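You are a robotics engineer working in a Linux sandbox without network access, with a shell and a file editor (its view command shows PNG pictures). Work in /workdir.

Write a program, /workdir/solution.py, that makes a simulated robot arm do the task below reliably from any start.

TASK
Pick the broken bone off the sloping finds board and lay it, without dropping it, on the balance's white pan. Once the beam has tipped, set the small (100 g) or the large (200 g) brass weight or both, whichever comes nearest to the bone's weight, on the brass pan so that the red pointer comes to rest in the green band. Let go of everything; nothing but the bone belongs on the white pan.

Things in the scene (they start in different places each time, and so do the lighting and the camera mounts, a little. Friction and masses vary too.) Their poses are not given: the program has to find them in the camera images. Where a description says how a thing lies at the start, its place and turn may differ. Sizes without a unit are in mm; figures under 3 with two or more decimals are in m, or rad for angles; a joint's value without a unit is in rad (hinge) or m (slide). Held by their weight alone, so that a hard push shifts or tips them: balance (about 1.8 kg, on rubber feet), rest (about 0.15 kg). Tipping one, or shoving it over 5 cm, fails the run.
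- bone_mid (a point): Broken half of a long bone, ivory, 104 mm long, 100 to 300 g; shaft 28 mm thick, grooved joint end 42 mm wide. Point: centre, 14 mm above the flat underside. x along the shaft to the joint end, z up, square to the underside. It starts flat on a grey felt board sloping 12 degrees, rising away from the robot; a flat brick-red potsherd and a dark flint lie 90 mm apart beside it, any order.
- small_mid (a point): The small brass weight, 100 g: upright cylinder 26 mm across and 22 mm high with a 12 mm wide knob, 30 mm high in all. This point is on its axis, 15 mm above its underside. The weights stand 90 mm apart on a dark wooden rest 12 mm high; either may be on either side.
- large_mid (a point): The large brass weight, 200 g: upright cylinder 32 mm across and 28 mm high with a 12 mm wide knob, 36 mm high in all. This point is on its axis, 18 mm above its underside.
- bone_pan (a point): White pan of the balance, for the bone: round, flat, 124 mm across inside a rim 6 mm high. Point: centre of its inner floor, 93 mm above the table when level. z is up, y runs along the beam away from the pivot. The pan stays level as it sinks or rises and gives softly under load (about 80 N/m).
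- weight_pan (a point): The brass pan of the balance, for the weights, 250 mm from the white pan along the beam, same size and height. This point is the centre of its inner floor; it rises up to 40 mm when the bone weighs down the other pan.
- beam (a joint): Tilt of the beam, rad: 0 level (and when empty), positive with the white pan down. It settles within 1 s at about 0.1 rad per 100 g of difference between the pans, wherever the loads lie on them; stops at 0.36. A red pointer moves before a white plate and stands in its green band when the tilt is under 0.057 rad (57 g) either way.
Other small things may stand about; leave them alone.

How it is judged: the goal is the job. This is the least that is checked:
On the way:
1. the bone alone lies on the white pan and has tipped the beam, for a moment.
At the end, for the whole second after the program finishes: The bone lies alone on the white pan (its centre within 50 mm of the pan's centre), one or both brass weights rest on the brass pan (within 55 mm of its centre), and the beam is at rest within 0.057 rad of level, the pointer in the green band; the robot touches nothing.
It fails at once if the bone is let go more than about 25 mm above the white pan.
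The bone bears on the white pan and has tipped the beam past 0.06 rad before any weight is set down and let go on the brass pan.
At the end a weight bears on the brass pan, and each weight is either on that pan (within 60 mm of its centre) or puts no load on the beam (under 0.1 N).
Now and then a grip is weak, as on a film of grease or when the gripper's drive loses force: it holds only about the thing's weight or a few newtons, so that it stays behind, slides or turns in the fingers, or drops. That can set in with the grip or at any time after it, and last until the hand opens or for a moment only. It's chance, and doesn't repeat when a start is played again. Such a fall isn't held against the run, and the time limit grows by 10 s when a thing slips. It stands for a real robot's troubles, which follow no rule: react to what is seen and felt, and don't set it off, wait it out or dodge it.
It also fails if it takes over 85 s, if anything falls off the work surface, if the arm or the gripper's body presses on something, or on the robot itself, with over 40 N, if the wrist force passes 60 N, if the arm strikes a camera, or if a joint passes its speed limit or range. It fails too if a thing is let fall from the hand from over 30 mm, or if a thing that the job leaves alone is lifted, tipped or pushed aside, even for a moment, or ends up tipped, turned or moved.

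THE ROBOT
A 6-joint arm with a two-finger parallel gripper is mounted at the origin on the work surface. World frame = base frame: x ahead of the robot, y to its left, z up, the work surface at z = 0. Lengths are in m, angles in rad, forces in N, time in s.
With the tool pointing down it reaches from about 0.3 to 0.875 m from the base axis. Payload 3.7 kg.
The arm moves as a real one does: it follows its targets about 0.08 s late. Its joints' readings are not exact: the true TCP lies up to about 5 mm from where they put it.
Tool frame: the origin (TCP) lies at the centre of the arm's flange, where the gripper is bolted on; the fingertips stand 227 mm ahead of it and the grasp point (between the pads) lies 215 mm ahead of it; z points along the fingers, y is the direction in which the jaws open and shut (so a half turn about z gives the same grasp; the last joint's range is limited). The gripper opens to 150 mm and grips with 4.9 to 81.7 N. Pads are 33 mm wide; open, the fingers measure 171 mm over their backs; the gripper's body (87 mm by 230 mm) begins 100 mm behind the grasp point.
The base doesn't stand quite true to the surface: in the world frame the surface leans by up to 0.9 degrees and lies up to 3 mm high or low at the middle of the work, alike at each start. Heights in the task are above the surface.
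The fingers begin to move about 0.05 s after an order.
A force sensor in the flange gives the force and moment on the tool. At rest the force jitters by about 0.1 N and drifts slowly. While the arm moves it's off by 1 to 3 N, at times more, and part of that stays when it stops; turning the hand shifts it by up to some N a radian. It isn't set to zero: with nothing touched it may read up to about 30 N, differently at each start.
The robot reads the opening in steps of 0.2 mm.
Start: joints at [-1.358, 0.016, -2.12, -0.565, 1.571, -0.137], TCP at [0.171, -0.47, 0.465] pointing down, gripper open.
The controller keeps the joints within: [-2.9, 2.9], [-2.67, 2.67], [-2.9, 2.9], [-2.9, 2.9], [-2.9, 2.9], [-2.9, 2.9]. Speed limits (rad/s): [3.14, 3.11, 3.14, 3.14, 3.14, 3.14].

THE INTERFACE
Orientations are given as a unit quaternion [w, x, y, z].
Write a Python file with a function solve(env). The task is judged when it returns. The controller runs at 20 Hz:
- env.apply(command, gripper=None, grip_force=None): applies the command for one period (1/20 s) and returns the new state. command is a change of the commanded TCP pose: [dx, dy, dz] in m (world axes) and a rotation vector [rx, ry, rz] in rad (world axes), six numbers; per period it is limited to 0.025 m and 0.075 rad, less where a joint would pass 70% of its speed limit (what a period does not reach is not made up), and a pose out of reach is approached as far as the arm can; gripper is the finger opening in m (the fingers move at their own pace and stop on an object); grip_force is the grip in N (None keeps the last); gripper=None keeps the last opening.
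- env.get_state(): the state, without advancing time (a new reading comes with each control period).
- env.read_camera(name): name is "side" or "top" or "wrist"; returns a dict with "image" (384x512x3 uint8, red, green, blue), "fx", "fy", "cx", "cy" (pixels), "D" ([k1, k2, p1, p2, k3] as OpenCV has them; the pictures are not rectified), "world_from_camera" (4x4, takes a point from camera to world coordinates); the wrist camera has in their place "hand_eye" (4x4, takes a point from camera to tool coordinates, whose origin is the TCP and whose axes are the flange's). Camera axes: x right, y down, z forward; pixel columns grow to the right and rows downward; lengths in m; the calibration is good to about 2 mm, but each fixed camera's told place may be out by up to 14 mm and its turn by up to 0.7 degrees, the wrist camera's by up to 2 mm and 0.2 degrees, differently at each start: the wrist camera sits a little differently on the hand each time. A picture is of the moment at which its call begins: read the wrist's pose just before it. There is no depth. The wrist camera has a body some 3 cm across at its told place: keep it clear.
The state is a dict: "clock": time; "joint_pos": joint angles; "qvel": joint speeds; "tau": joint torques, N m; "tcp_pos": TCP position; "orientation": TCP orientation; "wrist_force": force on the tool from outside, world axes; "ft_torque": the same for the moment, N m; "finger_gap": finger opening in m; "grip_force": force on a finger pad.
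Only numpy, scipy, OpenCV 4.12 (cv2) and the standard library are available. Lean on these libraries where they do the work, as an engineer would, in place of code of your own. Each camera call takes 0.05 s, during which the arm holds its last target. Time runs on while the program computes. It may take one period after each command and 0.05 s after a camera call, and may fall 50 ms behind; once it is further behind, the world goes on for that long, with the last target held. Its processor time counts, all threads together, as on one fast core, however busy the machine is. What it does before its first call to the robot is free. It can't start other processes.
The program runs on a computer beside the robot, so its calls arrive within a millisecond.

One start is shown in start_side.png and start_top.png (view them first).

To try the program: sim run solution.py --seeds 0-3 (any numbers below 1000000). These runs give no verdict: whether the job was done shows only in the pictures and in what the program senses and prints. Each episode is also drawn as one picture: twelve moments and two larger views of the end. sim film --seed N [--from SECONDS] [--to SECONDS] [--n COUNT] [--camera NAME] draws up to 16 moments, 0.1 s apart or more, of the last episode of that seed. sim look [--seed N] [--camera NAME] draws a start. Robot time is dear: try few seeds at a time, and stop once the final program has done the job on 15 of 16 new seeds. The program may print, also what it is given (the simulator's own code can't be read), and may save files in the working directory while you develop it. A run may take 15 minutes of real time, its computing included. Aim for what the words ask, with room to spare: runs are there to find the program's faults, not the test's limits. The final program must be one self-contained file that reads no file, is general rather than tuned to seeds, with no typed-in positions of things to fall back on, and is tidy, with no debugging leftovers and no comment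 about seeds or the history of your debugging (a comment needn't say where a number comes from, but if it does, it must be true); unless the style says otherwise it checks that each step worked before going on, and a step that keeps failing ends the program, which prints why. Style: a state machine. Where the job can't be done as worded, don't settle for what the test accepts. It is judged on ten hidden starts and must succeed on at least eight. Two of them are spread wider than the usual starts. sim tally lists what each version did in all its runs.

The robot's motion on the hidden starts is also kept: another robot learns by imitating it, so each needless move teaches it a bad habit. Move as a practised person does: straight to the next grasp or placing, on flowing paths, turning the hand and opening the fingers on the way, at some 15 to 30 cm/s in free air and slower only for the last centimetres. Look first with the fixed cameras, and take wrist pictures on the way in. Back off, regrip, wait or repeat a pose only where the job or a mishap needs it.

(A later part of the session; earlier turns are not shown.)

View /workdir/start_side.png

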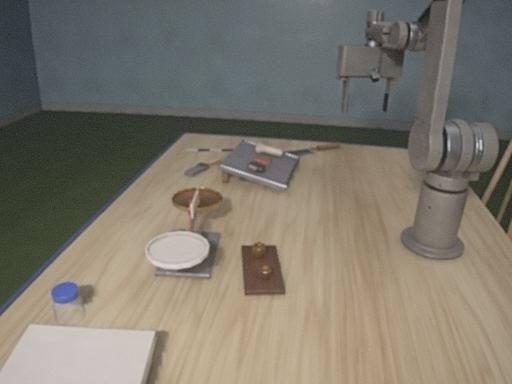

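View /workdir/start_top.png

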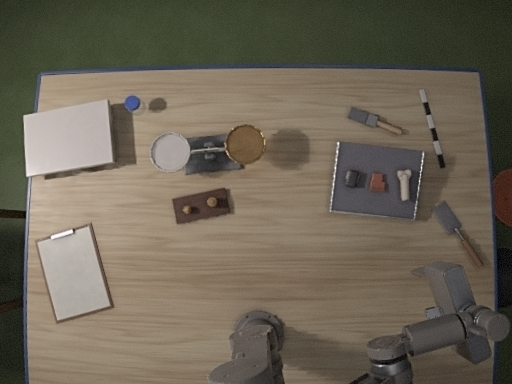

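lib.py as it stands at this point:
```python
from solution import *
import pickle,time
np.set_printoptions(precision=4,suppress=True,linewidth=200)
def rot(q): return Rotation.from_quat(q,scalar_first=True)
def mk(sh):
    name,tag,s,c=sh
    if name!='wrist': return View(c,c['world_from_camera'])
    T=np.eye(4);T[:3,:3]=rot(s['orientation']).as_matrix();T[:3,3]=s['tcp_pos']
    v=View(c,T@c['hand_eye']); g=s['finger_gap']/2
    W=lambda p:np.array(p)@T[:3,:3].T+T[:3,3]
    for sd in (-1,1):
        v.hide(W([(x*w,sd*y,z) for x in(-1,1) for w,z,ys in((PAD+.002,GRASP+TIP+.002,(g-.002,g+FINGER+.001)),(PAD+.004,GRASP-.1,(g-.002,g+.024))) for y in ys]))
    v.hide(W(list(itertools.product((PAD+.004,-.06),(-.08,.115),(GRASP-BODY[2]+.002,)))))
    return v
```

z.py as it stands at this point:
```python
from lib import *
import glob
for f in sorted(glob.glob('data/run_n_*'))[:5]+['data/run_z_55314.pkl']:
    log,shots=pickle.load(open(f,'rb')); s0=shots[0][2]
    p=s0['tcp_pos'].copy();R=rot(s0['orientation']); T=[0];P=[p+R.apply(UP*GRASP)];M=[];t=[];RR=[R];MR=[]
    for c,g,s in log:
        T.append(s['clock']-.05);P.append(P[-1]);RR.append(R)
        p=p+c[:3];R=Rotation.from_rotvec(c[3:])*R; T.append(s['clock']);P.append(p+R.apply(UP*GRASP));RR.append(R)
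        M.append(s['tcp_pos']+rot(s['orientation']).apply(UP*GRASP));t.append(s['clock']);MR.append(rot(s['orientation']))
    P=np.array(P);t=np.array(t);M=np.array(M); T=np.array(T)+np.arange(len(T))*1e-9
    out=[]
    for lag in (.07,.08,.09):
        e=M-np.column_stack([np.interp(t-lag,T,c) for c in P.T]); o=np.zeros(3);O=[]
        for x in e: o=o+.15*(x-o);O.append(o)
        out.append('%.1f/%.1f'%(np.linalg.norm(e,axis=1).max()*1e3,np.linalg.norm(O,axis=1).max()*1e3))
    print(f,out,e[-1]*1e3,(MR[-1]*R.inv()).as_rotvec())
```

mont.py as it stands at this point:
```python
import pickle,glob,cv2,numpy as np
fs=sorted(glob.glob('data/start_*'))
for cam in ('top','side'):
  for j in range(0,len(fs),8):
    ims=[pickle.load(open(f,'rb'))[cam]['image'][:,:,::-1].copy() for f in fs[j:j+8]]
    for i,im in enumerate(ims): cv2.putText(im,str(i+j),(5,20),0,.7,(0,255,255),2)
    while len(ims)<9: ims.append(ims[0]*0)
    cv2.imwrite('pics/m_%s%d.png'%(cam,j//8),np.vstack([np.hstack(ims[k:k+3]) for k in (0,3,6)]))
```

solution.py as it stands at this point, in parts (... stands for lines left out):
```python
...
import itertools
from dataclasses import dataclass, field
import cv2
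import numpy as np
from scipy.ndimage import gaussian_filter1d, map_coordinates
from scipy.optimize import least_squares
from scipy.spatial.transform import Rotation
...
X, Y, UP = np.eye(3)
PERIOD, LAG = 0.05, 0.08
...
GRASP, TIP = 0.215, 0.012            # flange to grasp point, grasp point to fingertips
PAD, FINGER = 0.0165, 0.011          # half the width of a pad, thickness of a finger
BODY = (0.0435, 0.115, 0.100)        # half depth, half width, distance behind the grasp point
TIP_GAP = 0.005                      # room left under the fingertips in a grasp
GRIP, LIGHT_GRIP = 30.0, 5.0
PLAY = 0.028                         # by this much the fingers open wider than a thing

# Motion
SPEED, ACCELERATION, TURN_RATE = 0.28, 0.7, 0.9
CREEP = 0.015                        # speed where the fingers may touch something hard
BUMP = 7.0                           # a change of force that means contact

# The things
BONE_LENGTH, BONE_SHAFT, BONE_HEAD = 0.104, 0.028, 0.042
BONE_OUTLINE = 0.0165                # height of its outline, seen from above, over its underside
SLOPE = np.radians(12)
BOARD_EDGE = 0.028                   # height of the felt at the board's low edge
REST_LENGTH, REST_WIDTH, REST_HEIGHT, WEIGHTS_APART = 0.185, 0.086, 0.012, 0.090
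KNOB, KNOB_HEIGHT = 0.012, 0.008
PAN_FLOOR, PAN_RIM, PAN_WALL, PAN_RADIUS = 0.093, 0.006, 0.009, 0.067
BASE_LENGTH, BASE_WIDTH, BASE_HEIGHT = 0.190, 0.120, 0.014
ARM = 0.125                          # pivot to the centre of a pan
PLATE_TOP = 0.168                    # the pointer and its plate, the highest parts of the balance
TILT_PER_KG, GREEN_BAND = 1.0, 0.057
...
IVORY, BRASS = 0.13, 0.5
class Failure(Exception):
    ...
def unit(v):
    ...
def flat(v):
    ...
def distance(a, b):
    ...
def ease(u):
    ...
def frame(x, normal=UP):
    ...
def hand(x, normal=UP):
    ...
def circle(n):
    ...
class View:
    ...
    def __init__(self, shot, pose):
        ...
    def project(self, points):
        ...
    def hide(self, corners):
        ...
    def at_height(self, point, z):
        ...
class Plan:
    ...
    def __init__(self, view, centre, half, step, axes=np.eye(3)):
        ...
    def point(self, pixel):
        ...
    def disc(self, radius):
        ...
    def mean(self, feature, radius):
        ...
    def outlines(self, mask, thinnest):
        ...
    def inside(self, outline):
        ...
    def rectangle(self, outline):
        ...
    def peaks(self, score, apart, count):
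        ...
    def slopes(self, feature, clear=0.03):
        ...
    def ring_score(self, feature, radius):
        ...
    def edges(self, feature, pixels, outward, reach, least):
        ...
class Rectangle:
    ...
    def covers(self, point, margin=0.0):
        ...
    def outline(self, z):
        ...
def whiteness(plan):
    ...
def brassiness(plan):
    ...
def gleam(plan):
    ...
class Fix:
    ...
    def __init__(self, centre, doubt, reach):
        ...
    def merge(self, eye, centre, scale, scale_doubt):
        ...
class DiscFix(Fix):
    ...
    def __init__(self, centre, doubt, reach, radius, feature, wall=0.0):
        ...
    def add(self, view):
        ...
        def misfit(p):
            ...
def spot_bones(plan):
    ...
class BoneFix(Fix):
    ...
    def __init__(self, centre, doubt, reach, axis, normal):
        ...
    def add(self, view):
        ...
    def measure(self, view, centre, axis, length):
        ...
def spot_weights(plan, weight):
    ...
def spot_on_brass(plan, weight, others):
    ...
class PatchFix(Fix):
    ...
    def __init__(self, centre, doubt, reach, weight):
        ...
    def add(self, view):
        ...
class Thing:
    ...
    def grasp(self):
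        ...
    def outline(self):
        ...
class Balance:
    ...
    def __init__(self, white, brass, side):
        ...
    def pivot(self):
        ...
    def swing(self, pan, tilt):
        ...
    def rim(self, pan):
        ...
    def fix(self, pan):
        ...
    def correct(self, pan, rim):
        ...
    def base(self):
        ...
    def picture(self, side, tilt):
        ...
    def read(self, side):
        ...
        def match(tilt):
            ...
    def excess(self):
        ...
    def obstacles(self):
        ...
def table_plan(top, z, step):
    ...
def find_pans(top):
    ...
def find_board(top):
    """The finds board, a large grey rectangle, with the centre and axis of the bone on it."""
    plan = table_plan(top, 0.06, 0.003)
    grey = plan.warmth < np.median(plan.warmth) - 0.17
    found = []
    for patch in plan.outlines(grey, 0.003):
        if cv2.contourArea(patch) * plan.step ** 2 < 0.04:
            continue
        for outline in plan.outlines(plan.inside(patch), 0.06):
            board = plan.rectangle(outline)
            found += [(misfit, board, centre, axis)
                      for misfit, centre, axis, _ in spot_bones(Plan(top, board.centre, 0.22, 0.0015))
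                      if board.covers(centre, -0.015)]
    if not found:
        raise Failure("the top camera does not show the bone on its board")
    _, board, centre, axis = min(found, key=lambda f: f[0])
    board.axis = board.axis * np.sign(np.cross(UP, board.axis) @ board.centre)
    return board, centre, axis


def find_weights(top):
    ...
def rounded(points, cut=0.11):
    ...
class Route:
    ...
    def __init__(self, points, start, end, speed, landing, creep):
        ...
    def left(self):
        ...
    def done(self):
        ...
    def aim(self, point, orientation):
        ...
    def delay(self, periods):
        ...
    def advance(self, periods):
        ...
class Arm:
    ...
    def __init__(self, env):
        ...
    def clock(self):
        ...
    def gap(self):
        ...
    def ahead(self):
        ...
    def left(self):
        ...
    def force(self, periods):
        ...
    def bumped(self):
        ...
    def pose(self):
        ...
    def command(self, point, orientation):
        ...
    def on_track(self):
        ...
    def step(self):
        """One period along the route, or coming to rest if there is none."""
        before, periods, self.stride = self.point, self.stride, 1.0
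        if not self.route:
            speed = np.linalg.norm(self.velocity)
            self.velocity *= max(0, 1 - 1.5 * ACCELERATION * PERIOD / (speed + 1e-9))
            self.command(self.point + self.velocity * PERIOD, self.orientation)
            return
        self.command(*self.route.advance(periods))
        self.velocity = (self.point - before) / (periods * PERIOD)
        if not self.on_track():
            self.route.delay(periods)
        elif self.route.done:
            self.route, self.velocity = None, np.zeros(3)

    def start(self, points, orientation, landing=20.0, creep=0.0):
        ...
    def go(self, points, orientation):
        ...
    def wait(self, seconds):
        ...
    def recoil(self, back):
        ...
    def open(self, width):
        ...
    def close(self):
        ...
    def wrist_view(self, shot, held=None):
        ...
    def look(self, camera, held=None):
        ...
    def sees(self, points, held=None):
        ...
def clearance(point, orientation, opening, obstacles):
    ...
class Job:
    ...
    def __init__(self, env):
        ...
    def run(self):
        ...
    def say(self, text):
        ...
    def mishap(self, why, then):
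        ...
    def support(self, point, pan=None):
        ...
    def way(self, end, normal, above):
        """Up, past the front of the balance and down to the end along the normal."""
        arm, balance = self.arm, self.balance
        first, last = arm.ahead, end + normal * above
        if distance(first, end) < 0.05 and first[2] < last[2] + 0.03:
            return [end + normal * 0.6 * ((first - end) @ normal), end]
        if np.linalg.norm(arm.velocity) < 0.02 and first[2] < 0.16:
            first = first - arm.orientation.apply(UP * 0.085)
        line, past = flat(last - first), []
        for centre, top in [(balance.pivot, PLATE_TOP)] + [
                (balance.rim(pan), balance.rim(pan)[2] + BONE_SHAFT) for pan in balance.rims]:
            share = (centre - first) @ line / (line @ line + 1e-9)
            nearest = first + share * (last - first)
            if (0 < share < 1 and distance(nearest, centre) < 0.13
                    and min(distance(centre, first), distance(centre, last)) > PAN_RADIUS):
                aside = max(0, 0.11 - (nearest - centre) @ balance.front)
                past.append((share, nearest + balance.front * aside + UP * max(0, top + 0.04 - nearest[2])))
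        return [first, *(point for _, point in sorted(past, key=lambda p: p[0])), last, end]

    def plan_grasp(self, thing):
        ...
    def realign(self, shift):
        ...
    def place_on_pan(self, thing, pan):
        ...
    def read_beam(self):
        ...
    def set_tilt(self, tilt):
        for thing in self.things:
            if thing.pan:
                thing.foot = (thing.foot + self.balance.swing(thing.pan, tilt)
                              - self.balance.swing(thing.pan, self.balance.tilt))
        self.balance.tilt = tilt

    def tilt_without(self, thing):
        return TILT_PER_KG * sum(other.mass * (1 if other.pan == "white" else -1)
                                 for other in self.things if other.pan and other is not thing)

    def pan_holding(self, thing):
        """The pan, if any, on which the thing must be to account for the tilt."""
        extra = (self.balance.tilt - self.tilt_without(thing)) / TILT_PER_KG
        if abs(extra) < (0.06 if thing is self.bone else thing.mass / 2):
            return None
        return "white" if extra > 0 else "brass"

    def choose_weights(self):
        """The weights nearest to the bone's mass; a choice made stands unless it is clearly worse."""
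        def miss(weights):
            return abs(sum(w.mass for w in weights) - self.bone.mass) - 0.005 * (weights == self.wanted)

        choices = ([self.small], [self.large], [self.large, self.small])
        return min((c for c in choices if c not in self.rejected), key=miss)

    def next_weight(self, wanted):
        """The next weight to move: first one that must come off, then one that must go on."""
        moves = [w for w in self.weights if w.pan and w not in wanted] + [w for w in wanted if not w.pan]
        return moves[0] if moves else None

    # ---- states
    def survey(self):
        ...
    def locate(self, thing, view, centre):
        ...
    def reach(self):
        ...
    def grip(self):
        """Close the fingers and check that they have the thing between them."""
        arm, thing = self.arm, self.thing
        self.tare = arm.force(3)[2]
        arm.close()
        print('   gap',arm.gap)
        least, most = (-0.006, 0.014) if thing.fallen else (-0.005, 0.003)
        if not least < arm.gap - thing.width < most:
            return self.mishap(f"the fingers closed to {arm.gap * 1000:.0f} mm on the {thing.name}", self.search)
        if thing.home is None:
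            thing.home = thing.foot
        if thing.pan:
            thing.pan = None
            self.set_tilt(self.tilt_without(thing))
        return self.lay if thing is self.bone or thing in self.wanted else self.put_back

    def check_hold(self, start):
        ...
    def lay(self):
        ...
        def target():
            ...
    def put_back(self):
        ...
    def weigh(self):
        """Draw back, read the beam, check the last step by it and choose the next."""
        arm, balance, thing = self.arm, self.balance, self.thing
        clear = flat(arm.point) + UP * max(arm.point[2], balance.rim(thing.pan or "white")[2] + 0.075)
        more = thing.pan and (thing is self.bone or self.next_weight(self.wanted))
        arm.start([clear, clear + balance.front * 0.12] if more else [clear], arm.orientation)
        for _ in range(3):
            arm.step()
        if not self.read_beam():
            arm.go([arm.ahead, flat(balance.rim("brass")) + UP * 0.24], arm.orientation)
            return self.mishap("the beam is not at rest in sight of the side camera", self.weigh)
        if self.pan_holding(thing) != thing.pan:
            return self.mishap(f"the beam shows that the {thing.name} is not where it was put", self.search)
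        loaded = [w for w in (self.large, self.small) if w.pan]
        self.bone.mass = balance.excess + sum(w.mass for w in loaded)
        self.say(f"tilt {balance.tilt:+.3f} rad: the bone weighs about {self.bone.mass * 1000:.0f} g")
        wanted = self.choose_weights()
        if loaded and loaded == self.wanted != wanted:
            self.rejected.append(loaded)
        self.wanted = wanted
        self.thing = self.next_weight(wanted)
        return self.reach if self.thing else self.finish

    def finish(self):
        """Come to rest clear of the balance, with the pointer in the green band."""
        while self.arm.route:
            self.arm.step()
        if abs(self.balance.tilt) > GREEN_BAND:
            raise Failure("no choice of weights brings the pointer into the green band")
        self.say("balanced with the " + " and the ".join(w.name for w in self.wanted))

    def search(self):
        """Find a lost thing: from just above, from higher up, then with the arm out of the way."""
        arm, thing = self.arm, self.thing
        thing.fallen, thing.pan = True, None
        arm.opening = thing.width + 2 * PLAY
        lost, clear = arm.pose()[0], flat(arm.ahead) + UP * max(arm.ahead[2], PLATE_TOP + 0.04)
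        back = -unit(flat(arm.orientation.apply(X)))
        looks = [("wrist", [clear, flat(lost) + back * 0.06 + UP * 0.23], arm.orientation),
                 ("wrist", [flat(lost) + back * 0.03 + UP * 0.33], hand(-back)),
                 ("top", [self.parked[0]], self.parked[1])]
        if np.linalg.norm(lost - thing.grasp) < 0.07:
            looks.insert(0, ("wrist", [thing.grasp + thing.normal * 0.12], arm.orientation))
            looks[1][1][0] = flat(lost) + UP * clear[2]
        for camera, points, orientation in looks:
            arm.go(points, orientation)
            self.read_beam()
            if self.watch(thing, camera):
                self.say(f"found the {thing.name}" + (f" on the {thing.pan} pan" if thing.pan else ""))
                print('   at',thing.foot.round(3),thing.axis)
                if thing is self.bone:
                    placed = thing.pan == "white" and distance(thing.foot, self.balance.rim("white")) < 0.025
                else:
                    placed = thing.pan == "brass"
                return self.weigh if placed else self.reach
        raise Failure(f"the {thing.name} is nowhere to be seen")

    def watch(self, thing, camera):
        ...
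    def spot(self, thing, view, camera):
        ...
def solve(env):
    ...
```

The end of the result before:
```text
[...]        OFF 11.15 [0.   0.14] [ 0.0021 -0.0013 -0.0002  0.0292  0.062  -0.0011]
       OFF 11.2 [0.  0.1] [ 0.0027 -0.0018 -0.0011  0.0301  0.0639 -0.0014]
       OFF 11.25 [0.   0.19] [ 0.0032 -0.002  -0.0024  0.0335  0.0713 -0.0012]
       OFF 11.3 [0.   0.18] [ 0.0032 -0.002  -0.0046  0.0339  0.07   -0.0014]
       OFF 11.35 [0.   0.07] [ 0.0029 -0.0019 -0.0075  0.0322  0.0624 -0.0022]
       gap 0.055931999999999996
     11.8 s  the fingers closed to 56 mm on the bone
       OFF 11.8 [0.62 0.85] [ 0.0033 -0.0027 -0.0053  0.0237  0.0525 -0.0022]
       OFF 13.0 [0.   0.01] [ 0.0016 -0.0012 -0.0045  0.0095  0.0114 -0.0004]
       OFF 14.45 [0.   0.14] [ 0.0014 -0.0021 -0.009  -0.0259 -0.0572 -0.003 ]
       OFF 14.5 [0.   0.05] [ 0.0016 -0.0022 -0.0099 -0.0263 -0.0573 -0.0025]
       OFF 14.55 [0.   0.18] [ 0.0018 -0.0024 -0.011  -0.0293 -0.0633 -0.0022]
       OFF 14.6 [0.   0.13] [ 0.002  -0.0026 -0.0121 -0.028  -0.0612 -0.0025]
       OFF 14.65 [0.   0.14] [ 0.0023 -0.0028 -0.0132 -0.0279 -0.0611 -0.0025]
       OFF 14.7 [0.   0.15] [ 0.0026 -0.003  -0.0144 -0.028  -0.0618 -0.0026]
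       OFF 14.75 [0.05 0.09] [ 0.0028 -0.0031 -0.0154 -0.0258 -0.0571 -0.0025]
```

```bash
cd /workdir; cat > replay.py <<'E'
import sys,pickle
log,shots=pickle.load(open(sys.argv[1],'rb'))
src=open('solution.py').read()+(open(sys.argv[2]).read() if len(sys.argv)>2 else '')
exec(compile(src,'solution.py','exec'))
class E:
    i=0;j=0;last=shots[0][2]
    def get_state(s):
        n=shots[s.j][2] if s.j<len(shots) else s.last
        return n if s.i>=len(log) or n['clock']<log[s.i][2]['clock'] else s.last
    def apply(s,*a): s.last=log[s.i][2]; s.i+=1; return s.last
    def read_camera(s,n): assert shots[s.j][0]==n; s.j+=1; return shots[s.j-1][3]
solve(E())
E
python3 replay.py data/run_z_55314.pkl h1.py 2>&1 | grep -v "OFF\|  tilt \|fix" | tail -32; python3 -c "
from lib import *
log,_=pickle.load(open('data/run_z_55314.pkl','rb'))
for l in log[48:66:2]: print(round(l[2]['clock'],2),l[2]['joint_pos'].round(2),l[2]['qvel'].round(1))"
```

```text
Traceback (most recent call last):
  File "/workdir/replay.py", line 2, in <module>
    log,shots=pickle.load(open(sys.argv[1],'rb'))
              ~~~~~~~~~~~^^^^^^^^^^^^^^^^^^^^^^^^
_pickle.UnpicklingError: pickle data was truncated
Traceback (most recent call last):
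  File "<string>", line 3, in <module>
    log,_=pickle.load(open('data/run_z_55314.pkl','rb'))
          ~~~~~~~~~~~^^^^^^^^^^^^^^^^^^^^^^^^^^^^^^^^^^^
_pickle.UnpicklingError: pickle data was truncated
```

```bash
cd /workdir; ls -l data/run_z_55314.pkl; df -h . | tail -1; du -sh data pics; sim tally | tail -8
```

```text
-rw-r--r-- 1 agent agent 67108864 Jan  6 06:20 data/run_z_55314.pkl
/dev/vda        252G  3.1G   79G   4% /
622M	data
78M	pics
version 8, dev.py: 2 runs, on seeds 22-23; peak wrist force 4 N, highest fall 1 mm, largest shift of a thing to be left alone 0 mm
version 9, dev.py: 1 runs, on seeds 14; peak wrist force 4 N, highest fall 56 mm, largest shift of a thing to be left alone 0 mm
version 10, dev.py: 2 runs, on seeds 15-16; peak wrist force 4 N, highest fall 59 mm, largest shift of a thing to be left alone 0 mm
version 11, dev.py: 1 runs, on seeds 18; peak wrist force 4 N, highest fall 16 mm, largest shift of a thing to be left alone 0 mm
version 12, dev.py: 1 runs, on seeds 7; peak wrist force 47 N, highest fall 0 mm, largest shift of a thing to be left alone 0 mm
version 13, dev.py: 1 runs, on seeds 14; peak wrist force 4 N, highest fall 0 mm, largest shift of a thing to be left alone 0 mm
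version 14, dev.py: 1 runs, on seeds 7; peak wrist force 33 N, highest fall 0 mm, largest shift of a thing to be left alone 0 mm
The program as it stands hasn't run.
```

```bash
cd /workdir; cp solution.py debug_version.py; python3 - <<'E'
s=open('solution.py').read()
def rep(a,b,n=1):
    global s
    assert s.count(a)==n,(s.count(a),a)
    s=s.replace(a,b)
def between(a,b,new):
    global s
    i=s.index(a); j=s.index(b,i); s=s[:i]+new+s[j:]
s='\n'.join(l for l in s.split('\n') if "print('   " not in l and 'self.dbg' not in l)
rep('''            self.command(self.point + self.velocity * PERIOD, self.orientation)
            return
''','''            self.command(self.point + self.velocity * PERIOD, self.orientation)
            self.on_track()
            return
''')
rep("np.median(plan.warmth) - 0.17\n","np.median(plan.warmth) - 0.2\n")
rep('''            found += [(misfit, board, centre, axis)
''','''            sherd = plan.point(cv2.minMaxLoc(plan.mean(plan.warmth * plan.inside(outline), 0.012))[3])
            found += [(misfit, board, sherd, centre, axis)
''')
rep('''    _, board, centre, axis = min(found, key=lambda f: f[0])
''','''    _, board, sherd, centre, axis = min(found, key=lambda f: f[0])
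    if abs(unit(sherd - centre) @ board.axis) < 0.5:     # the row of finds runs across the slope
        board = Rectangle(board.centre, np.cross(UP, board.axis), board.width, board.length)
''')
rep('''    """The finds board, a large grey rectangle, with the centre and axis of the bone on it."""''','''    """The finds board, its axis across the slope, with the centre and axis of the bone on it."""''')
rep("arm.opening = thing.width + 2 * PLAY","arm.opening = thing.width + PLAY")
rep("aside = max(0, 0.11 - (nearest - centre) @ balance.front)","aside = max(0, min(0.11 - (nearest - centre) @ balance.front, np.hypot(*nearest[:2]) - NEAR_BASE))")
rep("BUMP = 7.0 ","NEAR_BASE = 0.42                     # a way round the balance comes no nearer to the base\nBUMP = 7.0 ")
rep("extra = (self.balance.tilt - self.tilt_without(thing)) / TILT_PER_KG","extra = self.balance.excess - self.excess_without(thing)")
rep('''    def tilt_without(self, thing):
        return TILT_PER_KG * sum(other.mass * (1 if other.pan == "white" else -1)
                                 for other in self.things if other.pan and other is not thing)''','''    def excess_without(self, thing):
        return sum(other.mass * (1 if other.pan == "white" else -1)
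                   for other in self.things if other.pan and other is not thing)''')
rep("self.set_tilt(self.tilt_without(thing))","self.set_tilt(TILT_PER_KG * self.excess_without(thing))")
rep('''        self.thing = self.next_weight(wanted)
        return self.reach if self.thing else self.finish
''','''        if not self.next_weight():
            return self.finish
        self.thing = self.next_weight()
        return self.reach
''')
rep("self.next_weight(self.wanted))","self.next_weight())")
rep('''    def next_weight(self, wanted):''','''    def next_weight(self):''')
rep('''        moves = [w for w in self.weights if w.pan and w not in wanted] + [w for w in wanted if not w.pan]
''','''        moves = [w for w in self.weights if w.pan and w not in self.wanted]
        moves += [w for w in self.wanted if not w.pan]
''')
between('''        """Come to rest clear''','''        self.say("balanced''','''        """Come to rest clear of the balance and check that the beam rests within the green band."""
        while self.arm.route:
            self.arm.step()
        if not self.read_beam() or abs(self.balance.tilt) > GREEN_BAND:
            return self.mishap("the pointer does not rest in the green band", self.weigh)
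''')
open('solution.py','w').write(s)
E
sed -n '385,1000p' solution.py; awk 'length>120' solution.py; python3 - <<'E'
from lib import *
import glob
for f in sorted(glob.glob('data/start_*'))+sorted(glob.glob('data/run_n_*')):
    d=pickle.load(open(f,'rb'))
    v=View(d['top'],d['top']['world_from_camera']) if 'start' in f else mk([s for s in d[1] if s[0]=='top'][0])
    bd,c,ax=find_board(v); print(np.degrees([np.arctan2(ax[1],ax[0]),np.arctan2(bd.axis[0],-bd.axis[1])]).round(),round(bd.width,3),round(bd.length,3),end=' | ')
E
```

```text
    name: str
    width: float                     # between the jaws
    height: float                    # of the part that is gripped
    mass: float = None
    foot: np.ndarray = None          # the point under its centre
    axis: np.ndarray = None          # of a thing that lies; None if it stands
    normal: np.ndarray = field(default_factory=UP.copy)
    pan: str = None                  # the pan it is on
    home: np.ndarray = None          # where it was first gripped
    fallen: bool = False             # it has slipped, so that its pose is less certain

    @property
    def grasp(self):
        return self.foot + self.normal * (TIP + TIP_GAP)

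    def outline(self):
        """Points around its top."""
        if self.name == "bone":
            return Rectangle(self.foot, flat(self.axis), BONE_LENGTH, self.width).outline(self.foot[2] + self.height)
        return self.foot + UP * self.height + circle(12) * self.width / 2


class Balance:
    """Where the pans are, and the beam's tilt as the side camera sees it on the white pan."""

    def __init__(self, white, brass, side):
        self.rims = {"white": white, "brass": brass}
        self.along = unit(flat(white - brass))
        self.front = np.cross(UP, self.along)
        self.front *= -np.sign(self.front @ white)
        self.tilt = 0.0
        plan = Plan(side, white - UP * PAN_WALL / 2, 0.14, 0.0025)
        _, peak, _, pixel = cv2.minMaxLoc(plan.ring_score(whiteness(plan), PAN_RADIUS + 0.002))
        if peak < 0.3:
            raise Failure("the side camera does not show the white pan")
        self.seen_at = plan.point(pixel)
        plan, feature = self.picture(side, 0.0)
        outward = circle(120)
        outward = outward[np.abs(outward @ unit(flat(side.eye - self.seen_at))) > 0.33, :2]
        edge, good = plan.edges(feature, plan.middle + outward * (PAN_RADIUS + 0.002) / plan.step,
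                                outward, 7, 0.01)
        self.edge, self.outward = edge[good], outward[good]

    @property
    def pivot(self):
        return (self.rims["white"] + self.rims["brass"]) / 2

    def swing(self, pan, tilt):
        """How far a pan is from its level place."""
        sign = 1 if pan == "white" else -1
        return sign * ARM * (self.along * (np.cos(tilt) - 1) - UP * np.sin(tilt))

    def rim(self, pan):
        return self.rims[pan] + self.swing(pan, self.tilt)

    def fix(self, pan):
        return DiscFix(self.rim(pan), 0.004, 0.04, PAN_RADIUS,
                       whiteness if pan == "white" else brassiness, PAN_WALL)

    def correct(self, pan, rim):
        self.rims[pan] = rim - self.swing(pan, self.tilt)

    @property
    def base(self):
        return Rectangle(self.pivot, self.along, BASE_LENGTH, BASE_WIDTH)

    def picture(self, side, tilt):
        """The side view of where the white pan is at that tilt."""
        plan = Plan(side, self.seen_at + self.swing("white", tilt), PAN_RADIUS + 0.025, 0.002)
        return plan, np.exp(plan.light) / 200 - 0.5 * plan.warmth

    def read(self, side):
        """The tilt that brings the white pan's edge to where it was when level; None if none does."""
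        def match(tilt):
            plan, feature = self.picture(side, tilt)
            slopes = [map_coordinates(g, self.edge.T[::-1], order=1) for g in plan.slopes(feature, 0.02)]
            return -np.mean(np.sum(slopes * self.outward.T, axis=0))

        score, tilt = max((match(tilt), tilt) for tilt in np.arange(-0.36, 0.37, 0.02))
        if score < 0.25:
            return None
        for _ in range(2):
            plan, feature = self.picture(side, tilt)
            edge, good = plan.edges(feature, self.edge, self.outward, 4, 0.01)
            here, lower = (self.seen_at + self.swing("white", t) for t in (tilt, tilt + 0.01))
            rate = self.outward[good] @ (side.at_height(lower, here[2]) - here)[:2] / (0.01 * plan.step)
            moved = np.sum((edge - self.edge) * self.outward, axis=1)[good]
            tilt += least_squares(lambda change: moved - rate * change, 0.0, loss="soft_l1",
                                  f_scale=0.4, x_scale=0.01).x[0]
        return tilt

    @property
    def excess(self):
        """By how much the load on the white pan is the greater."""
        return self.tilt / np.cos(self.tilt) / TILT_PER_KG

    def obstacles(self):
        """Points on the highest parts of the balance."""
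        plate = Rectangle(self.pivot + 0.012 * self.front, self.along, 0.09, 0.03)
        return np.vstack([plate.outline(PLATE_TOP)] + [self.rim(pan) + circle(32) * PAN_RADIUS
                                                      for pan in self.rims])


def table_plan(top, z, step):
    """The part of the table that the arm can reach."""
    return Plan(top, np.array([0.54, 0, z]), np.array([0.34, 0.70]), step)


def find_pans(top):
    """Rim centres of the white and the brass pan: two discs a beam's length apart."""
    plan = table_plan(top, PAN_FLOOR + PAN_RIM, 0.003)
    bright = np.clip((plan.light - np.median(plan.light) + 0.25) / 0.35, 0, 1)
    white = np.clip((np.median(plan.warmth) - plan.warmth) / 0.15, 0, 1) * bright
    brass = np.clip((plan.yellow - np.median(plan.yellow)) / 0.15, 0, 1)
    discs = [plan.peaks(plan.mean(colour, 0.9 * PAN_RADIUS) - plan.mean(colour, 1.35 * PAN_RADIUS),
                        0.03, 6) for colour in (white, brass)]
    pairs = [(min(s, t), plan.point(a), plan.point(b)) for (s, a), (t, b) in itertools.product(*discs)
             if abs(np.linalg.norm(a - b) * plan.step - 2 * ARM) < 0.02 and min(s, t) > 0.15]
    if not pairs:
        raise Failure("the top camera does not show the balance")
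    return max(pairs, key=lambda pair: pair[0])[1:]


def find_board(top):
    """The finds board, its axis across the slope, with the centre and axis of the bone on it."""
    plan = table_plan(top, 0.06, 0.003)
    grey = plan.warmth < np.median(plan.warmth) - 0.2
    found = []
    for patch in plan.outlines(grey, 0.003):
        if cv2.contourArea(patch) * plan.step ** 2 < 0.04:
            continue
        for outline in plan.outlines(plan.inside(patch), 0.06):
            board = plan.rectangle(outline)
            sherd = plan.point(cv2.minMaxLoc(plan.mean(plan.warmth * plan.inside(outline), 0.012))[3])
            found += [(misfit, board, sherd, centre, axis)
                      for misfit, centre, axis, _ in spot_bones(Plan(top, board.centre, 0.22, 0.0015))
                      if board.covers(centre, -0.015)]
    if not found:
        raise Failure("the top camera does not show the bone on its board")
    _, board, sherd, centre, axis = min(found, key=lambda f: f[0])
    if abs(unit(sherd - centre) @ board.axis) < 0.5:     # the row of finds runs across the slope
        board = Rectangle(board.centre, np.cross(UP, board.axis), board.width, board.length)
    board.axis = board.axis * np.sign(np.cross(UP, board.axis) @ board.centre)
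    return board, centre, axis


def find_weights(top):
    """Top centres of the small and the large weight: two brass discs on dark wood."""
    plan = table_plan(top, REST_HEIGHT + 0.025, 0.002)
    shine, table = gleam(plan), np.median(plan.light)
    rings = np.maximum(plan.ring_score(shine, 0.013), plan.ring_score(shine, 0.016))
    brassy = plan.mean(plan.yellow, 0.008) > np.median(plan.yellow) + 0.03
    dark = plan.mean(np.clip((table - plan.light) / 0.5, 0, 1), 0.02)
    pairs = [(s + t + dark[tuple((a + b)[::-1] // 2)], a, b)
             for (s, a), (t, b) in itertools.combinations(plan.peaks(rings * brassy, 0.02, 12), 2)
             if abs(np.linalg.norm(a - b) * plan.step - WEIGHTS_APART) < 0.012 and min(s, t) > 0.4]
    if not pairs:
        raise Failure("the top camera does not show the two weights")
    outward = circle(24)[:, :2]
    edges = [plan.edges(shine, pixel + outward * 0.0145 / plan.step, outward, 4, 0)[0]
             for pixel in max(pairs, key=lambda pair: pair[0])[1:]]
    sizes = [np.median(np.linalg.norm(edge - np.roll(edge, 12, 0), axis=1)) for edge in edges]
    return [plan.point(edges[i].mean(0)) for i in np.argsort(sizes)]


# ---------------------------------------------------------------- the arm

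def rounded(points, cut=0.11):
    """A closely sampled line through the points, with its corners rounded."""
    line = [points[0]]
    u = np.linspace(0, 1, 25)[:, None]
    for i in range(1, len(points) - 1):
        before, corner, after = points[i - 1:i + 2]
        ends = [corner + unit(p - corner) * min(cut, np.linalg.norm(p - corner) * (0.65 if last else 0.5))
                for p, last in ((before, i == 1), (after, i == len(points) - 2))]
        line += list((1 - u) ** 2 * ends[0] + 2 * u * (1 - u) * corner + u ** 2 * ends[1])
    line = np.array(line + [points[-1]])
    s = np.append(0, np.cumsum(np.linalg.norm(np.diff(line, axis=0), axis=1)))
    even = np.linspace(0, s[-1], max(int(s[-1] / 0.002), 4))
    return even, np.column_stack([np.interp(even, s, c) for c in line.T])


class Route:
    """A timed path of the grasp point, whose end can be shifted smoothly on the way."""

    def __init__(self, points, start, end, speed, landing, creep):
        self.s, self.line = rounded(points)
        self.start, self.end, self.turn = start, end, (end * start.inv()).as_rotvec()
        length, ds = self.s[-1], self.s[1]
        self.turned = ease((self.s - min(0.015, 0.1 * length)) / max(length - 0.07, 0.6 * length))
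        heading = np.gradient(self.line, ds, axis=0)
        bend = gaussian_filter1d(np.linalg.norm(np.gradient(heading, ds, axis=0), axis=1), 2)
        spin = np.gradient(self.turned, ds) * np.linalg.norm(self.turn)
        v = np.minimum.reduce([np.sqrt(1.3 * ACCELERATION / (bend + 1e-6)), TURN_RATE / (spin + 1e-6),
                               np.clip(CREEP + landing * (length - creep - self.s), CREEP, SPEED)])
        v[0], v[-1] = speed, 0
        reach = 2 * ACCELERATION * np.abs(self.s[:, None] - self.s)
        v = np.sqrt(np.min(v ** 2 + reach, axis=1))
        self.times = np.append(0, np.cumsum(2 * ds / (v[1:] + v[:-1])))
        self.time, self.delays = 0.0, 0
        self.wanted, self.halfway, self.shift = np.zeros((3, 6))

    @property
    def left(self):
        return self.s[-1] - np.interp(self.time, self.times, self.s)

    @property
    def done(self):
        return self.time >= self.times[-1] and np.abs(self.wanted - self.shift).max() < 0.0005

    def aim(self, point, orientation):
        self.wanted = np.append(point - self.line[-1], (orientation * self.end.inv()).as_rotvec())

    def delay(self, periods):
        """Wait for an arm that has fallen behind."""
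        self.time -= 0.7 * periods * PERIOD
        self.delays += 1
        if self.delays > 100:
            raise Failure("the arm cannot follow its route")

    def advance(self, periods):
        self.time += periods * PERIOD
        share = 1 - np.exp(-periods * PERIOD / 0.09)
        self.halfway += share * (self.wanted - self.halfway)
        self.shift += share * (self.halfway - self.shift)
        *point, turned = (np.interp(self.time, self.times, c) for c in (*self.line.T, self.turned))
        return (point + self.shift[:3],
                Rotation.from_rotvec(self.shift[3:]) * Rotation.from_rotvec(self.turn * turned) * self.start)


class Arm:
    """Commands the grasp point and the fingers, and takes pictures without breaking stride."""

    def __init__(self, env):
        self.env, self.state = env, env.get_state()
        self.point, self.orientation = self.pose()
        self.velocity = np.zeros(3)
        self.opening = self.route = None
        self.grip, self.stride = GRIP, 1.0
        self.forces, self.moves = [self.state["wrist_force"]], []
        self.lens = env.read_camera("wrist")

    @property
    def clock(self):
        return self.state["clock"]

    @property
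    def gap(self):
        return self.state["finger_gap"]

    @property
    def ahead(self):
        """Where a new route can first bend away from the present motion."""
        return self.point + self.velocity * 0.2

    @property
    def left(self):
        return self.route.left if self.route else 0.0

    def force(self, periods):
        return np.mean(self.forces[-periods:], axis=0)

    def bumped(self):
        return np.linalg.norm(self.force(1) - np.median(self.forces[-10:], axis=0)) > BUMP

    def pose(self):
        """The measured grasp point and orientation."""
        orientation = Rotation.from_quat(self.state["orientation"], scalar_first=True)
        return self.state["tcp_pos"] + orientation.apply(UP * GRASP), orientation

    def command(self, point, orientation):
        flange = self.point - self.orientation.apply(UP * GRASP)
        move = point - orientation.apply(UP * GRASP) - flange
        turn = (orientation * self.orientation.inv()).as_rotvec()
        share = 1 / max(1, np.linalg.norm(move) / 0.024, np.linalg.norm(turn) / 0.072)
        self.state = self.env.apply(np.append(move, turn) * share, self.opening, self.grip)
        self.forces.append(self.state["wrist_force"])
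        self.orientation = Rotation.from_rotvec(turn * share) * self.orientation
        before, self.point = self.point, flange + move * share + self.orientation.apply(UP * GRASP)
        self.moves = self.moves[-7:] + [(self.clock, np.array([self.point - before, turn * share]))]

    def on_track(self):
        """Compare the arm with its commands, and allow for any motion that the controller left out."""
        point, orientation = self.pose()
        pending = sum(move * np.clip((clock + LAG - self.clock) / PERIOD, 0, 1) for clock, move in self.moves)
        error = pending + (point - self.point, (orientation * self.orientation.inv()).as_rotvec())
        speed, rate = np.max([np.linalg.norm(move, axis=1) for _, move in self.moves], axis=0) / PERIOD
        usual = np.array([0.0015 + 0.04 * speed + 0.01 * rate, 0.006 + 0.1 * speed + 0.04 * rate])
        excess = np.maximum(0, 1 - usual / (np.linalg.norm(error, axis=1) + 1e-9))
        self.point = self.point + excess[0] * error[0]
        self.orientation = Rotation.from_rotvec(excess[1] * error[1]) * self.orientation
        return excess.max() < 0.2

    def step(self):
        """One period along the route, or coming to rest if there is none."""
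        before, periods, self.stride = self.point, self.stride, 1.0
        if not self.route:
            speed = np.linalg.norm(self.velocity)
            self.velocity *= max(0, 1 - 1.5 * ACCELERATION * PERIOD / (speed + 1e-9))
            self.command(self.point + self.velocity * PERIOD, self.orientation)
            self.on_track()
            return
        self.command(*self.route.advance(periods))
        self.velocity = (self.point - before) / (periods * PERIOD)
        if not self.on_track():
            self.route.delay(periods)
        elif self.route.done:
            self.route, self.velocity = None, np.zeros(3)

    def start(self, points, orientation, landing=20.0, creep=0.0):
< truncated lines 311-318 >
...np.linalg.norm(point - path[-1]) > 0.002:
                path.append(point)
        if len(path) > 1:
            self.route = Route(path, self.orientation, orientation, speed, landing, creep)

    def go(self, points, orientation):
        self.start(points, orientation)
        while self.route:
            self.step()

    def wait(self, seconds):
        """Leave the route and stand still."""
        self.route = None
        for _ in range(round(seconds / PERIOD)):
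            self.step()

    def recoil(self, back):
        """Stop at once and ease off a contact."""
        self.route, self.velocity = None, np.zeros(3)
        self.command(self.pose()[0] + back, self.orientation)
        self.wait(0.15)

    def open(self, width):
        """Let go of a thing, and wait until the fingers are clear of it."""
        self.opening = width + PLAY
        for _ in range(20):
            self.step()
            if self.gap > width + 0.4 * PLAY:
                return
        raise Failure("the fingers do not open")

    def close(self):
        self.opening, self.grip = 0.0, GRIP
        for _ in range(20):
            gap = self.gap
            self.step()
            if gap < 0.002 or (gap - self.gap < 0.0003 and self.state["grip_force"] > 1):
                return

    def wrist_view(self, shot, held=None):
        point, orientation = self.pose()
        pose = np.eye(4)
        pose[:3, :3], pose[:3, 3] = orientation.as_matrix(), self.state["tcp_pos"]
        view = View(shot, pose @ shot["hand_eye"])
        inner = self.gap / 2 - 0.002
        finger = np.array([(side * x, inner + y, z) for side in (-1, 1) for x, z, thick in
                           ((PAD + 0.002, TIP + 0.002, FINGER + 0.003), (PAD + 0.004, -BODY[2], 0.024))
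                           for y in (0, thick)])
        parts = [finger, finger * (1, -1, 1),
                 list(itertools.product((PAD + 0.004, -0.06), (-0.08, BODY[1]), (-BODY[2],)))]
        if held is not None:
            parts.append(list(itertools.product(*((-h, h) for h in held))))
        for corners in parts:
            view.hide(point + orientation.apply(corners))
        return view

    def look(self, camera, held=None):
        """Take a picture; longer steps before and after it make up for the period it costs."""
        if self.route:
            self.stride = 1.5
            self.step()
            self.stride = 1.5
        self.state = self.env.get_state()
        shot = self.env.read_camera(camera)
        return self.wrist_view(shot, held) if camera == "wrist" else View(shot, shot["world_from_camera"])

    def sees(self, points, held=None):
        """The share of the points that a wrist picture would show now."""
        view = self.wrist_view(self.lens, held)
        ahead = (points - view.eye) @ view.R
        within = np.abs(ahead[:, :2]).max(1) < ahead[:, 2]
        return np.mean(within * map_coordinates(view.free, view.project(points).T[::-1], order=0))


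def clearance(point, orientation, opening, obstacles):
    """The least room between the obstacles and the hand as it comes in along its fingers."""
    local = orientation.inv().apply(obstacles - point)
    local[:, :2] = np.abs(local[:, :2])
    boxes = ((PAD, opening / 2 + FINGER, TIP), (BODY[0], BODY[1], -BODY[2]))
    return min((local - box).max(1).min() for box in boxes)


# ---------------------------------------------------------------- the job

class Job:
    """Each state is a method that does its step, checks it and returns the next state."""

    def __init__(self, env):
        self.arm = Arm(env)
        self.parked = self.arm.pose()
        self.bone = Thing("bone", BONE_SHAFT, BONE_SHAFT)
        self.small = Thing("small weight", 0.026, 0.022, mass=0.1)
        self.large = Thing("large weight", 0.032, 0.028, mass=0.2)
        self.weights = (self.small, self.large)
        self.things = (self.bone, *self.weights)
        self.thing = self.bone       # what is being moved
        self.balance = self.board = self.rest = None
        self.table = 0.0             # height of the table as the wrist camera finds it
        self.tare = 0.0              # upward force reading with an empty hand
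        self.wanted = []             # the weights that belong on the brass pan
        self.rejected = []           # choices that the beam has shown to be wrong
        self.mishaps = 0

    def run(self):
        state = self.survey
        while state:
            state = state()

    def say(self, text):
        print(f"{self.arm.clock:5.1f} s  {text}")

    def mishap(self, why, then):
        self.say(why)
        self.mishaps += 1
        if self.mishaps > 8:
            raise Failure(f"too many mishaps, the last: {why}")
        return then

    # ---- finding the way

    def support(self, point, pan=None):
        """The place under a point on whatever is there, and the normal at that place."""
        if pan:
            return flat(point) + UP * (self.balance.rim(pan)[2] - PAN_RIM), UP
        if self.board.covers(point):
            uphill = np.cross(UP, self.board.axis)
            z = BOARD_EDGE + np.tan(SLOPE) * ((point - self.board.centre) @ uphill + self.board.width / 2)
            return flat(point) + UP * z, UP * np.cos(SLOPE) - uphill * np.sin(SLOPE)
        z = max(REST_HEIGHT * self.rest.covers(point), BASE_HEIGHT * self.balance.base.covers(point))
        return flat(point) + UP * (self.table + z), UP

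    def way(self, end, normal, above):
        """Up, past the front of the balance and down to the end along the normal."""
        arm, balance = self.arm, self.balance
        first, last = arm.ahead, end + normal * above
        if distance(first, end) < 0.05 and first[2] < last[2] + 0.03:
            return [end + normal * 0.6 * ((first - end) @ normal), end]
        if np.linalg.norm(arm.velocity) < 0.02 and first[2] < 0.16:
            first = first - arm.orientation.apply(UP * 0.085)
        line, past = flat(last - first), []
        for centre, top in [(balance.pivot, PLATE_TOP)] + [
                (balance.rim(pan), balance.rim(pan)[2] + BONE_SHAFT) for pan in balance.rims]:
            share = (centre - first) @ line / (line @ line + 1e-9)
            nearest = first + share * (last - first)
            if (0 < share < 1 and distance(nearest, centre) < 0.13
                    and min(distance(centre, first), distance(centre, last)) > PAN_RADIUS):
                aside = max(0, min(0.11 - (nearest - centre) @ balance.front, np.hypot(*nearest[:2]) - NEAR_BASE))
                past.append((share, nearest + balance.front * aside + UP * max(0, top + 0.04 - nearest[2])))
        return [first, *(point for _, point in sorted(past, key=lambda p: p[0])), last, end]

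    def plan_grasp(self, thing):
        """The hand's orientation and opening: as square to the thing as its neighbours allow."""
        outward = unit(flat(thing.foot))
        turns = sorted(range(-75, 91, 15), key=abs)
        if thing is self.bone:
            turns = turns[:7] if thing.fallen else [0]
        elif thing.axis is not None:
            turns.sort(key=lambda turn: min(abs(turn), 91 - abs(turn)))
        obstacles = [self.balance.obstacles(), self.rest.outline(self.table + REST_HEIGHT - 0.004),
                     self.balance.base.outline(self.table + BASE_HEIGHT - 0.004)]
        obstacles = np.vstack(obstacles + [other.outline() for other in self.things if other is not thing])
        best = (-0.004, None)
        for turn in np.radians(turns):
            x = Rotation.from_rotvec(UP * turn).apply(outward if thing.axis is None else thing.axis)
            askew = 0 if thing.axis is None else 0.026 * abs(np.sin(2 * turn))
            grasp = hand(x if x @ outward > -0.1 else -x, thing.normal), thing.width + PLAY + askew
            room = clearance(thing.grasp, *grasp, obstacles)
            if room > 0.006:
                return grasp
            best = max(best, (room, grasp), key=lambda option: option[0])
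        if best[1] is None:
            raise Failure(f"the {thing.name} lies where the hand cannot get at it")
        return best[1]

    def realign(self, shift):
        """Pass a correction by the wrist camera on to the rest of what the top camera saw."""
        for rectangle in (self.board, self.rest):
            rectangle.centre = rectangle.centre + shift
        for pan in self.balance.rims:
            self.balance.rims[pan] = self.balance.rims[pan] + shift
        for weight in self.weights:
            weight.foot = self.support(weight.foot + shift)[0]

    def place_on_pan(self, thing, pan):
        """The thing's offset from the pan's centre, and the hand's x axis that leaves room for it."""
        outward = unit(flat(self.balance.rim(pan)))
        for other in self.weights:
            if other is not thing and other.pan == pan:
                offset = flat(other.foot - self.balance.rim(pan))
                away = -unit(offset) if np.linalg.norm(offset) > 0.003 else outward
                return away * max(0, 0.044 + offset @ away), away * np.sign(away @ outward)
        return outward * (-0.019 if thing is self.large else 0.0), outward

    # ---- the beam

    def read_beam(self):
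        """Read the tilt once the beam is at rest; the arm carries on along its route meanwhile."""
        arm, balance, tilts = self.arm, self.balance, []
        while len(tilts) < 15 and tilts[-2:] != [None, None]:
            tilts.append(balance.read(arm.look("side")))
            if len(tilts) > 1 and None not in tilts[-2:] and abs(tilts[-1] - tilts[-2]) < 0.003:
                self.set_tilt(tilts[-1])
                return True
            for _ in range(2):
                arm.step()
        return False

    def set_tilt(self, tilt):
        for thing in self.things:
            if thing.pan:
                thing.foot = (thing.foot + self.balance.swing(thing.pan, tilt)
                              - self.balance.swing(thing.pan, self.balance.tilt))
        self.balance.tilt = tilt

    def excess_without(self, thing):
        return sum(other.mass * (1 if other.pan == "white" else -1)
                   for other in self.things if other.pan and other is not thing)

    def pan_holding(self, thing):
        """The pan, if any, on which the thing must be to account for the tilt."""
        extra = self.balance.excess - self.excess_without(thing)
        if abs(extra) < (0.06 if thing is self.bone else thing.mass / 2):
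            return None
        return "white" if extra > 0 else "brass"

    def choose_weights(self):
        """The weights nearest to the bone's mass; a choice made stands unless it is clearly worse."""
        def miss(weights):
            return abs(sum(w.mass for w in weights) - self.bone.mass) - 0.005 * (weights == self.wanted)

        choices = ([self.small], [self.large], [self.large, self.small])
        return min((c for c in choices if c not in self.rejected), key=miss)

    def next_weight(self):
        """The next weight to move: first one that must come off, then one that must go on."""
        moves = [w for w in self.weights if w.pan and w not in self.wanted]
        moves += [w for w in self.wanted if not w.pan]
        return moves[0] if moves else None

    # ---- states

    def survey(self):
        """Find everything with the fixed cameras."""
        top, side = self.arm.look("top"), self.arm.look("side")
        try:
            self.balance = Balance(*find_pans(top), side)
            self.board, centre, self.bone.axis = find_board(top)
            small, large = find_weights(top)
        except Failure as why:
            return self.mishap(str(why), self.survey)
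        self.rest = Rectangle((small + large) / 2, unit(small - large), REST_LENGTH, REST_WIDTH)
        self.small.foot, self.large.foot = self.support(small)[0], self.support(large)[0]
        self.locate(self.bone, top, centre)
        return self.reach

    def locate(self, thing, view, centre):
        """Put the thing on the line of sight through `centre`, on whatever is there."""
        for _ in range(2):
            thing.foot, thing.normal = self.support(centre, thing.pan)
            centre = view.at_height(centre, thing.foot[2] + thing.height / 2)
        thing.foot = centre - thing.normal * thing.height / 2

    def reach(self):
        """Bring the open fingers round the thing, correcting the aim with wrist pictures on the way in."""
        arm, thing = self.arm, self.thing
        if thing is self.bone:
            lift = thing.normal * BONE_OUTLINE
            fix = BoneFix(thing.foot + lift, 0.004 if thing.fallen else 0.012, 0.04, thing.axis, thing.normal)
        elif thing.fallen:
            lift = UP * thing.height / 2
            fix = PatchFix(thing.foot + lift, 0.002, 0.03, thing)
        else:
            lift = UP * thing.height
            fix = DiscFix(thing.foot + lift, 0.003, 0.04, thing.width / 2, gleam)
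        in_contrast = thing is self.bone or thing.pan != "brass"
        orientation, arm.opening = self.plan_grasp(thing)
        arm.start(self.way(thing.grasp, thing.normal, 0.12), orientation, landing=4.0, creep=0.012 * thing.fallen)
        next_look, surveyed = 0.26, thing.foot
        while arm.route:
            arm.step()
            left = arm.left
            if in_contrast and 0.05 < left < next_look and arm.sees(thing.outline()) > 0.8:
                next_look = left - 0.05
                if fix.add(arm.look("wrist")):
                    thing.foot, thing.axis = fix.centre - lift, fix.axis
                    if fix.views == 1 or thing is self.bone:
                        orientation, arm.opening = self.plan_grasp(thing)
                    arm.route.aim(thing.grasp, orientation)
            elif left < 0.05 and in_contrast and not fix.views:
                return self.mishap(f"the {thing.name} is not where it was seen", self.search)
            elif left < 0.05 and arm.bumped():
                arm.recoil(thing.normal * 0.003)
                if left > 0.012:
                    return self.mishap(f"the fingers struck something at the {thing.name}", self.search)
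        if thing is self.bone and not thing.fallen:
            self.realign(flat(thing.foot - surveyed))
        return self.grip

    def grip(self):
[10.  8.] 0.229 0.302 | [-4.  4.] 0.23 0.294 | [-19.  -3.] 0.234 0.304 | [-6. 10.] 0.233 0.307 | [-39. -27.] 0.236 0.298 | [-22.  -7.] 0.236 0.298 | [-9. -1.] 0.235 0.303 | [-24. -32.] 0.241 0.302 | [ 2. 11.] 0.234 0.305 | [20. 13.] 0.229 0.298 | [-23. -28.] 0.238 0.302 | [-27. -10.] 0.232 0.306 | [-25. -11.] 0.232 0.297 | [-37. -25.] 0.265 0.304 | [-4. -6.] 0.235 0.298 | [-44. -36.] 0.235 0.297 | [-18. -17.] 0.234 0.3 | [-16. -22.] 0.24 0.302 | [26. 16.] 0.233 0.298 | [-44. -36.] 0.234 0.299 | [-25. -11.] 0.232 0.297 | [-30. -16.] 0.234 0.305 | [-16. -15.] 0.235 0.295 | [-4. -6.] 0.235 0.298 | [-44. -29.] 0.235 0.293 | [ 3. -7.] 0.235 0.301 | [-28. -27.] 0.233 0.301 | [-37. -25.] 0.265 0.304 |
```

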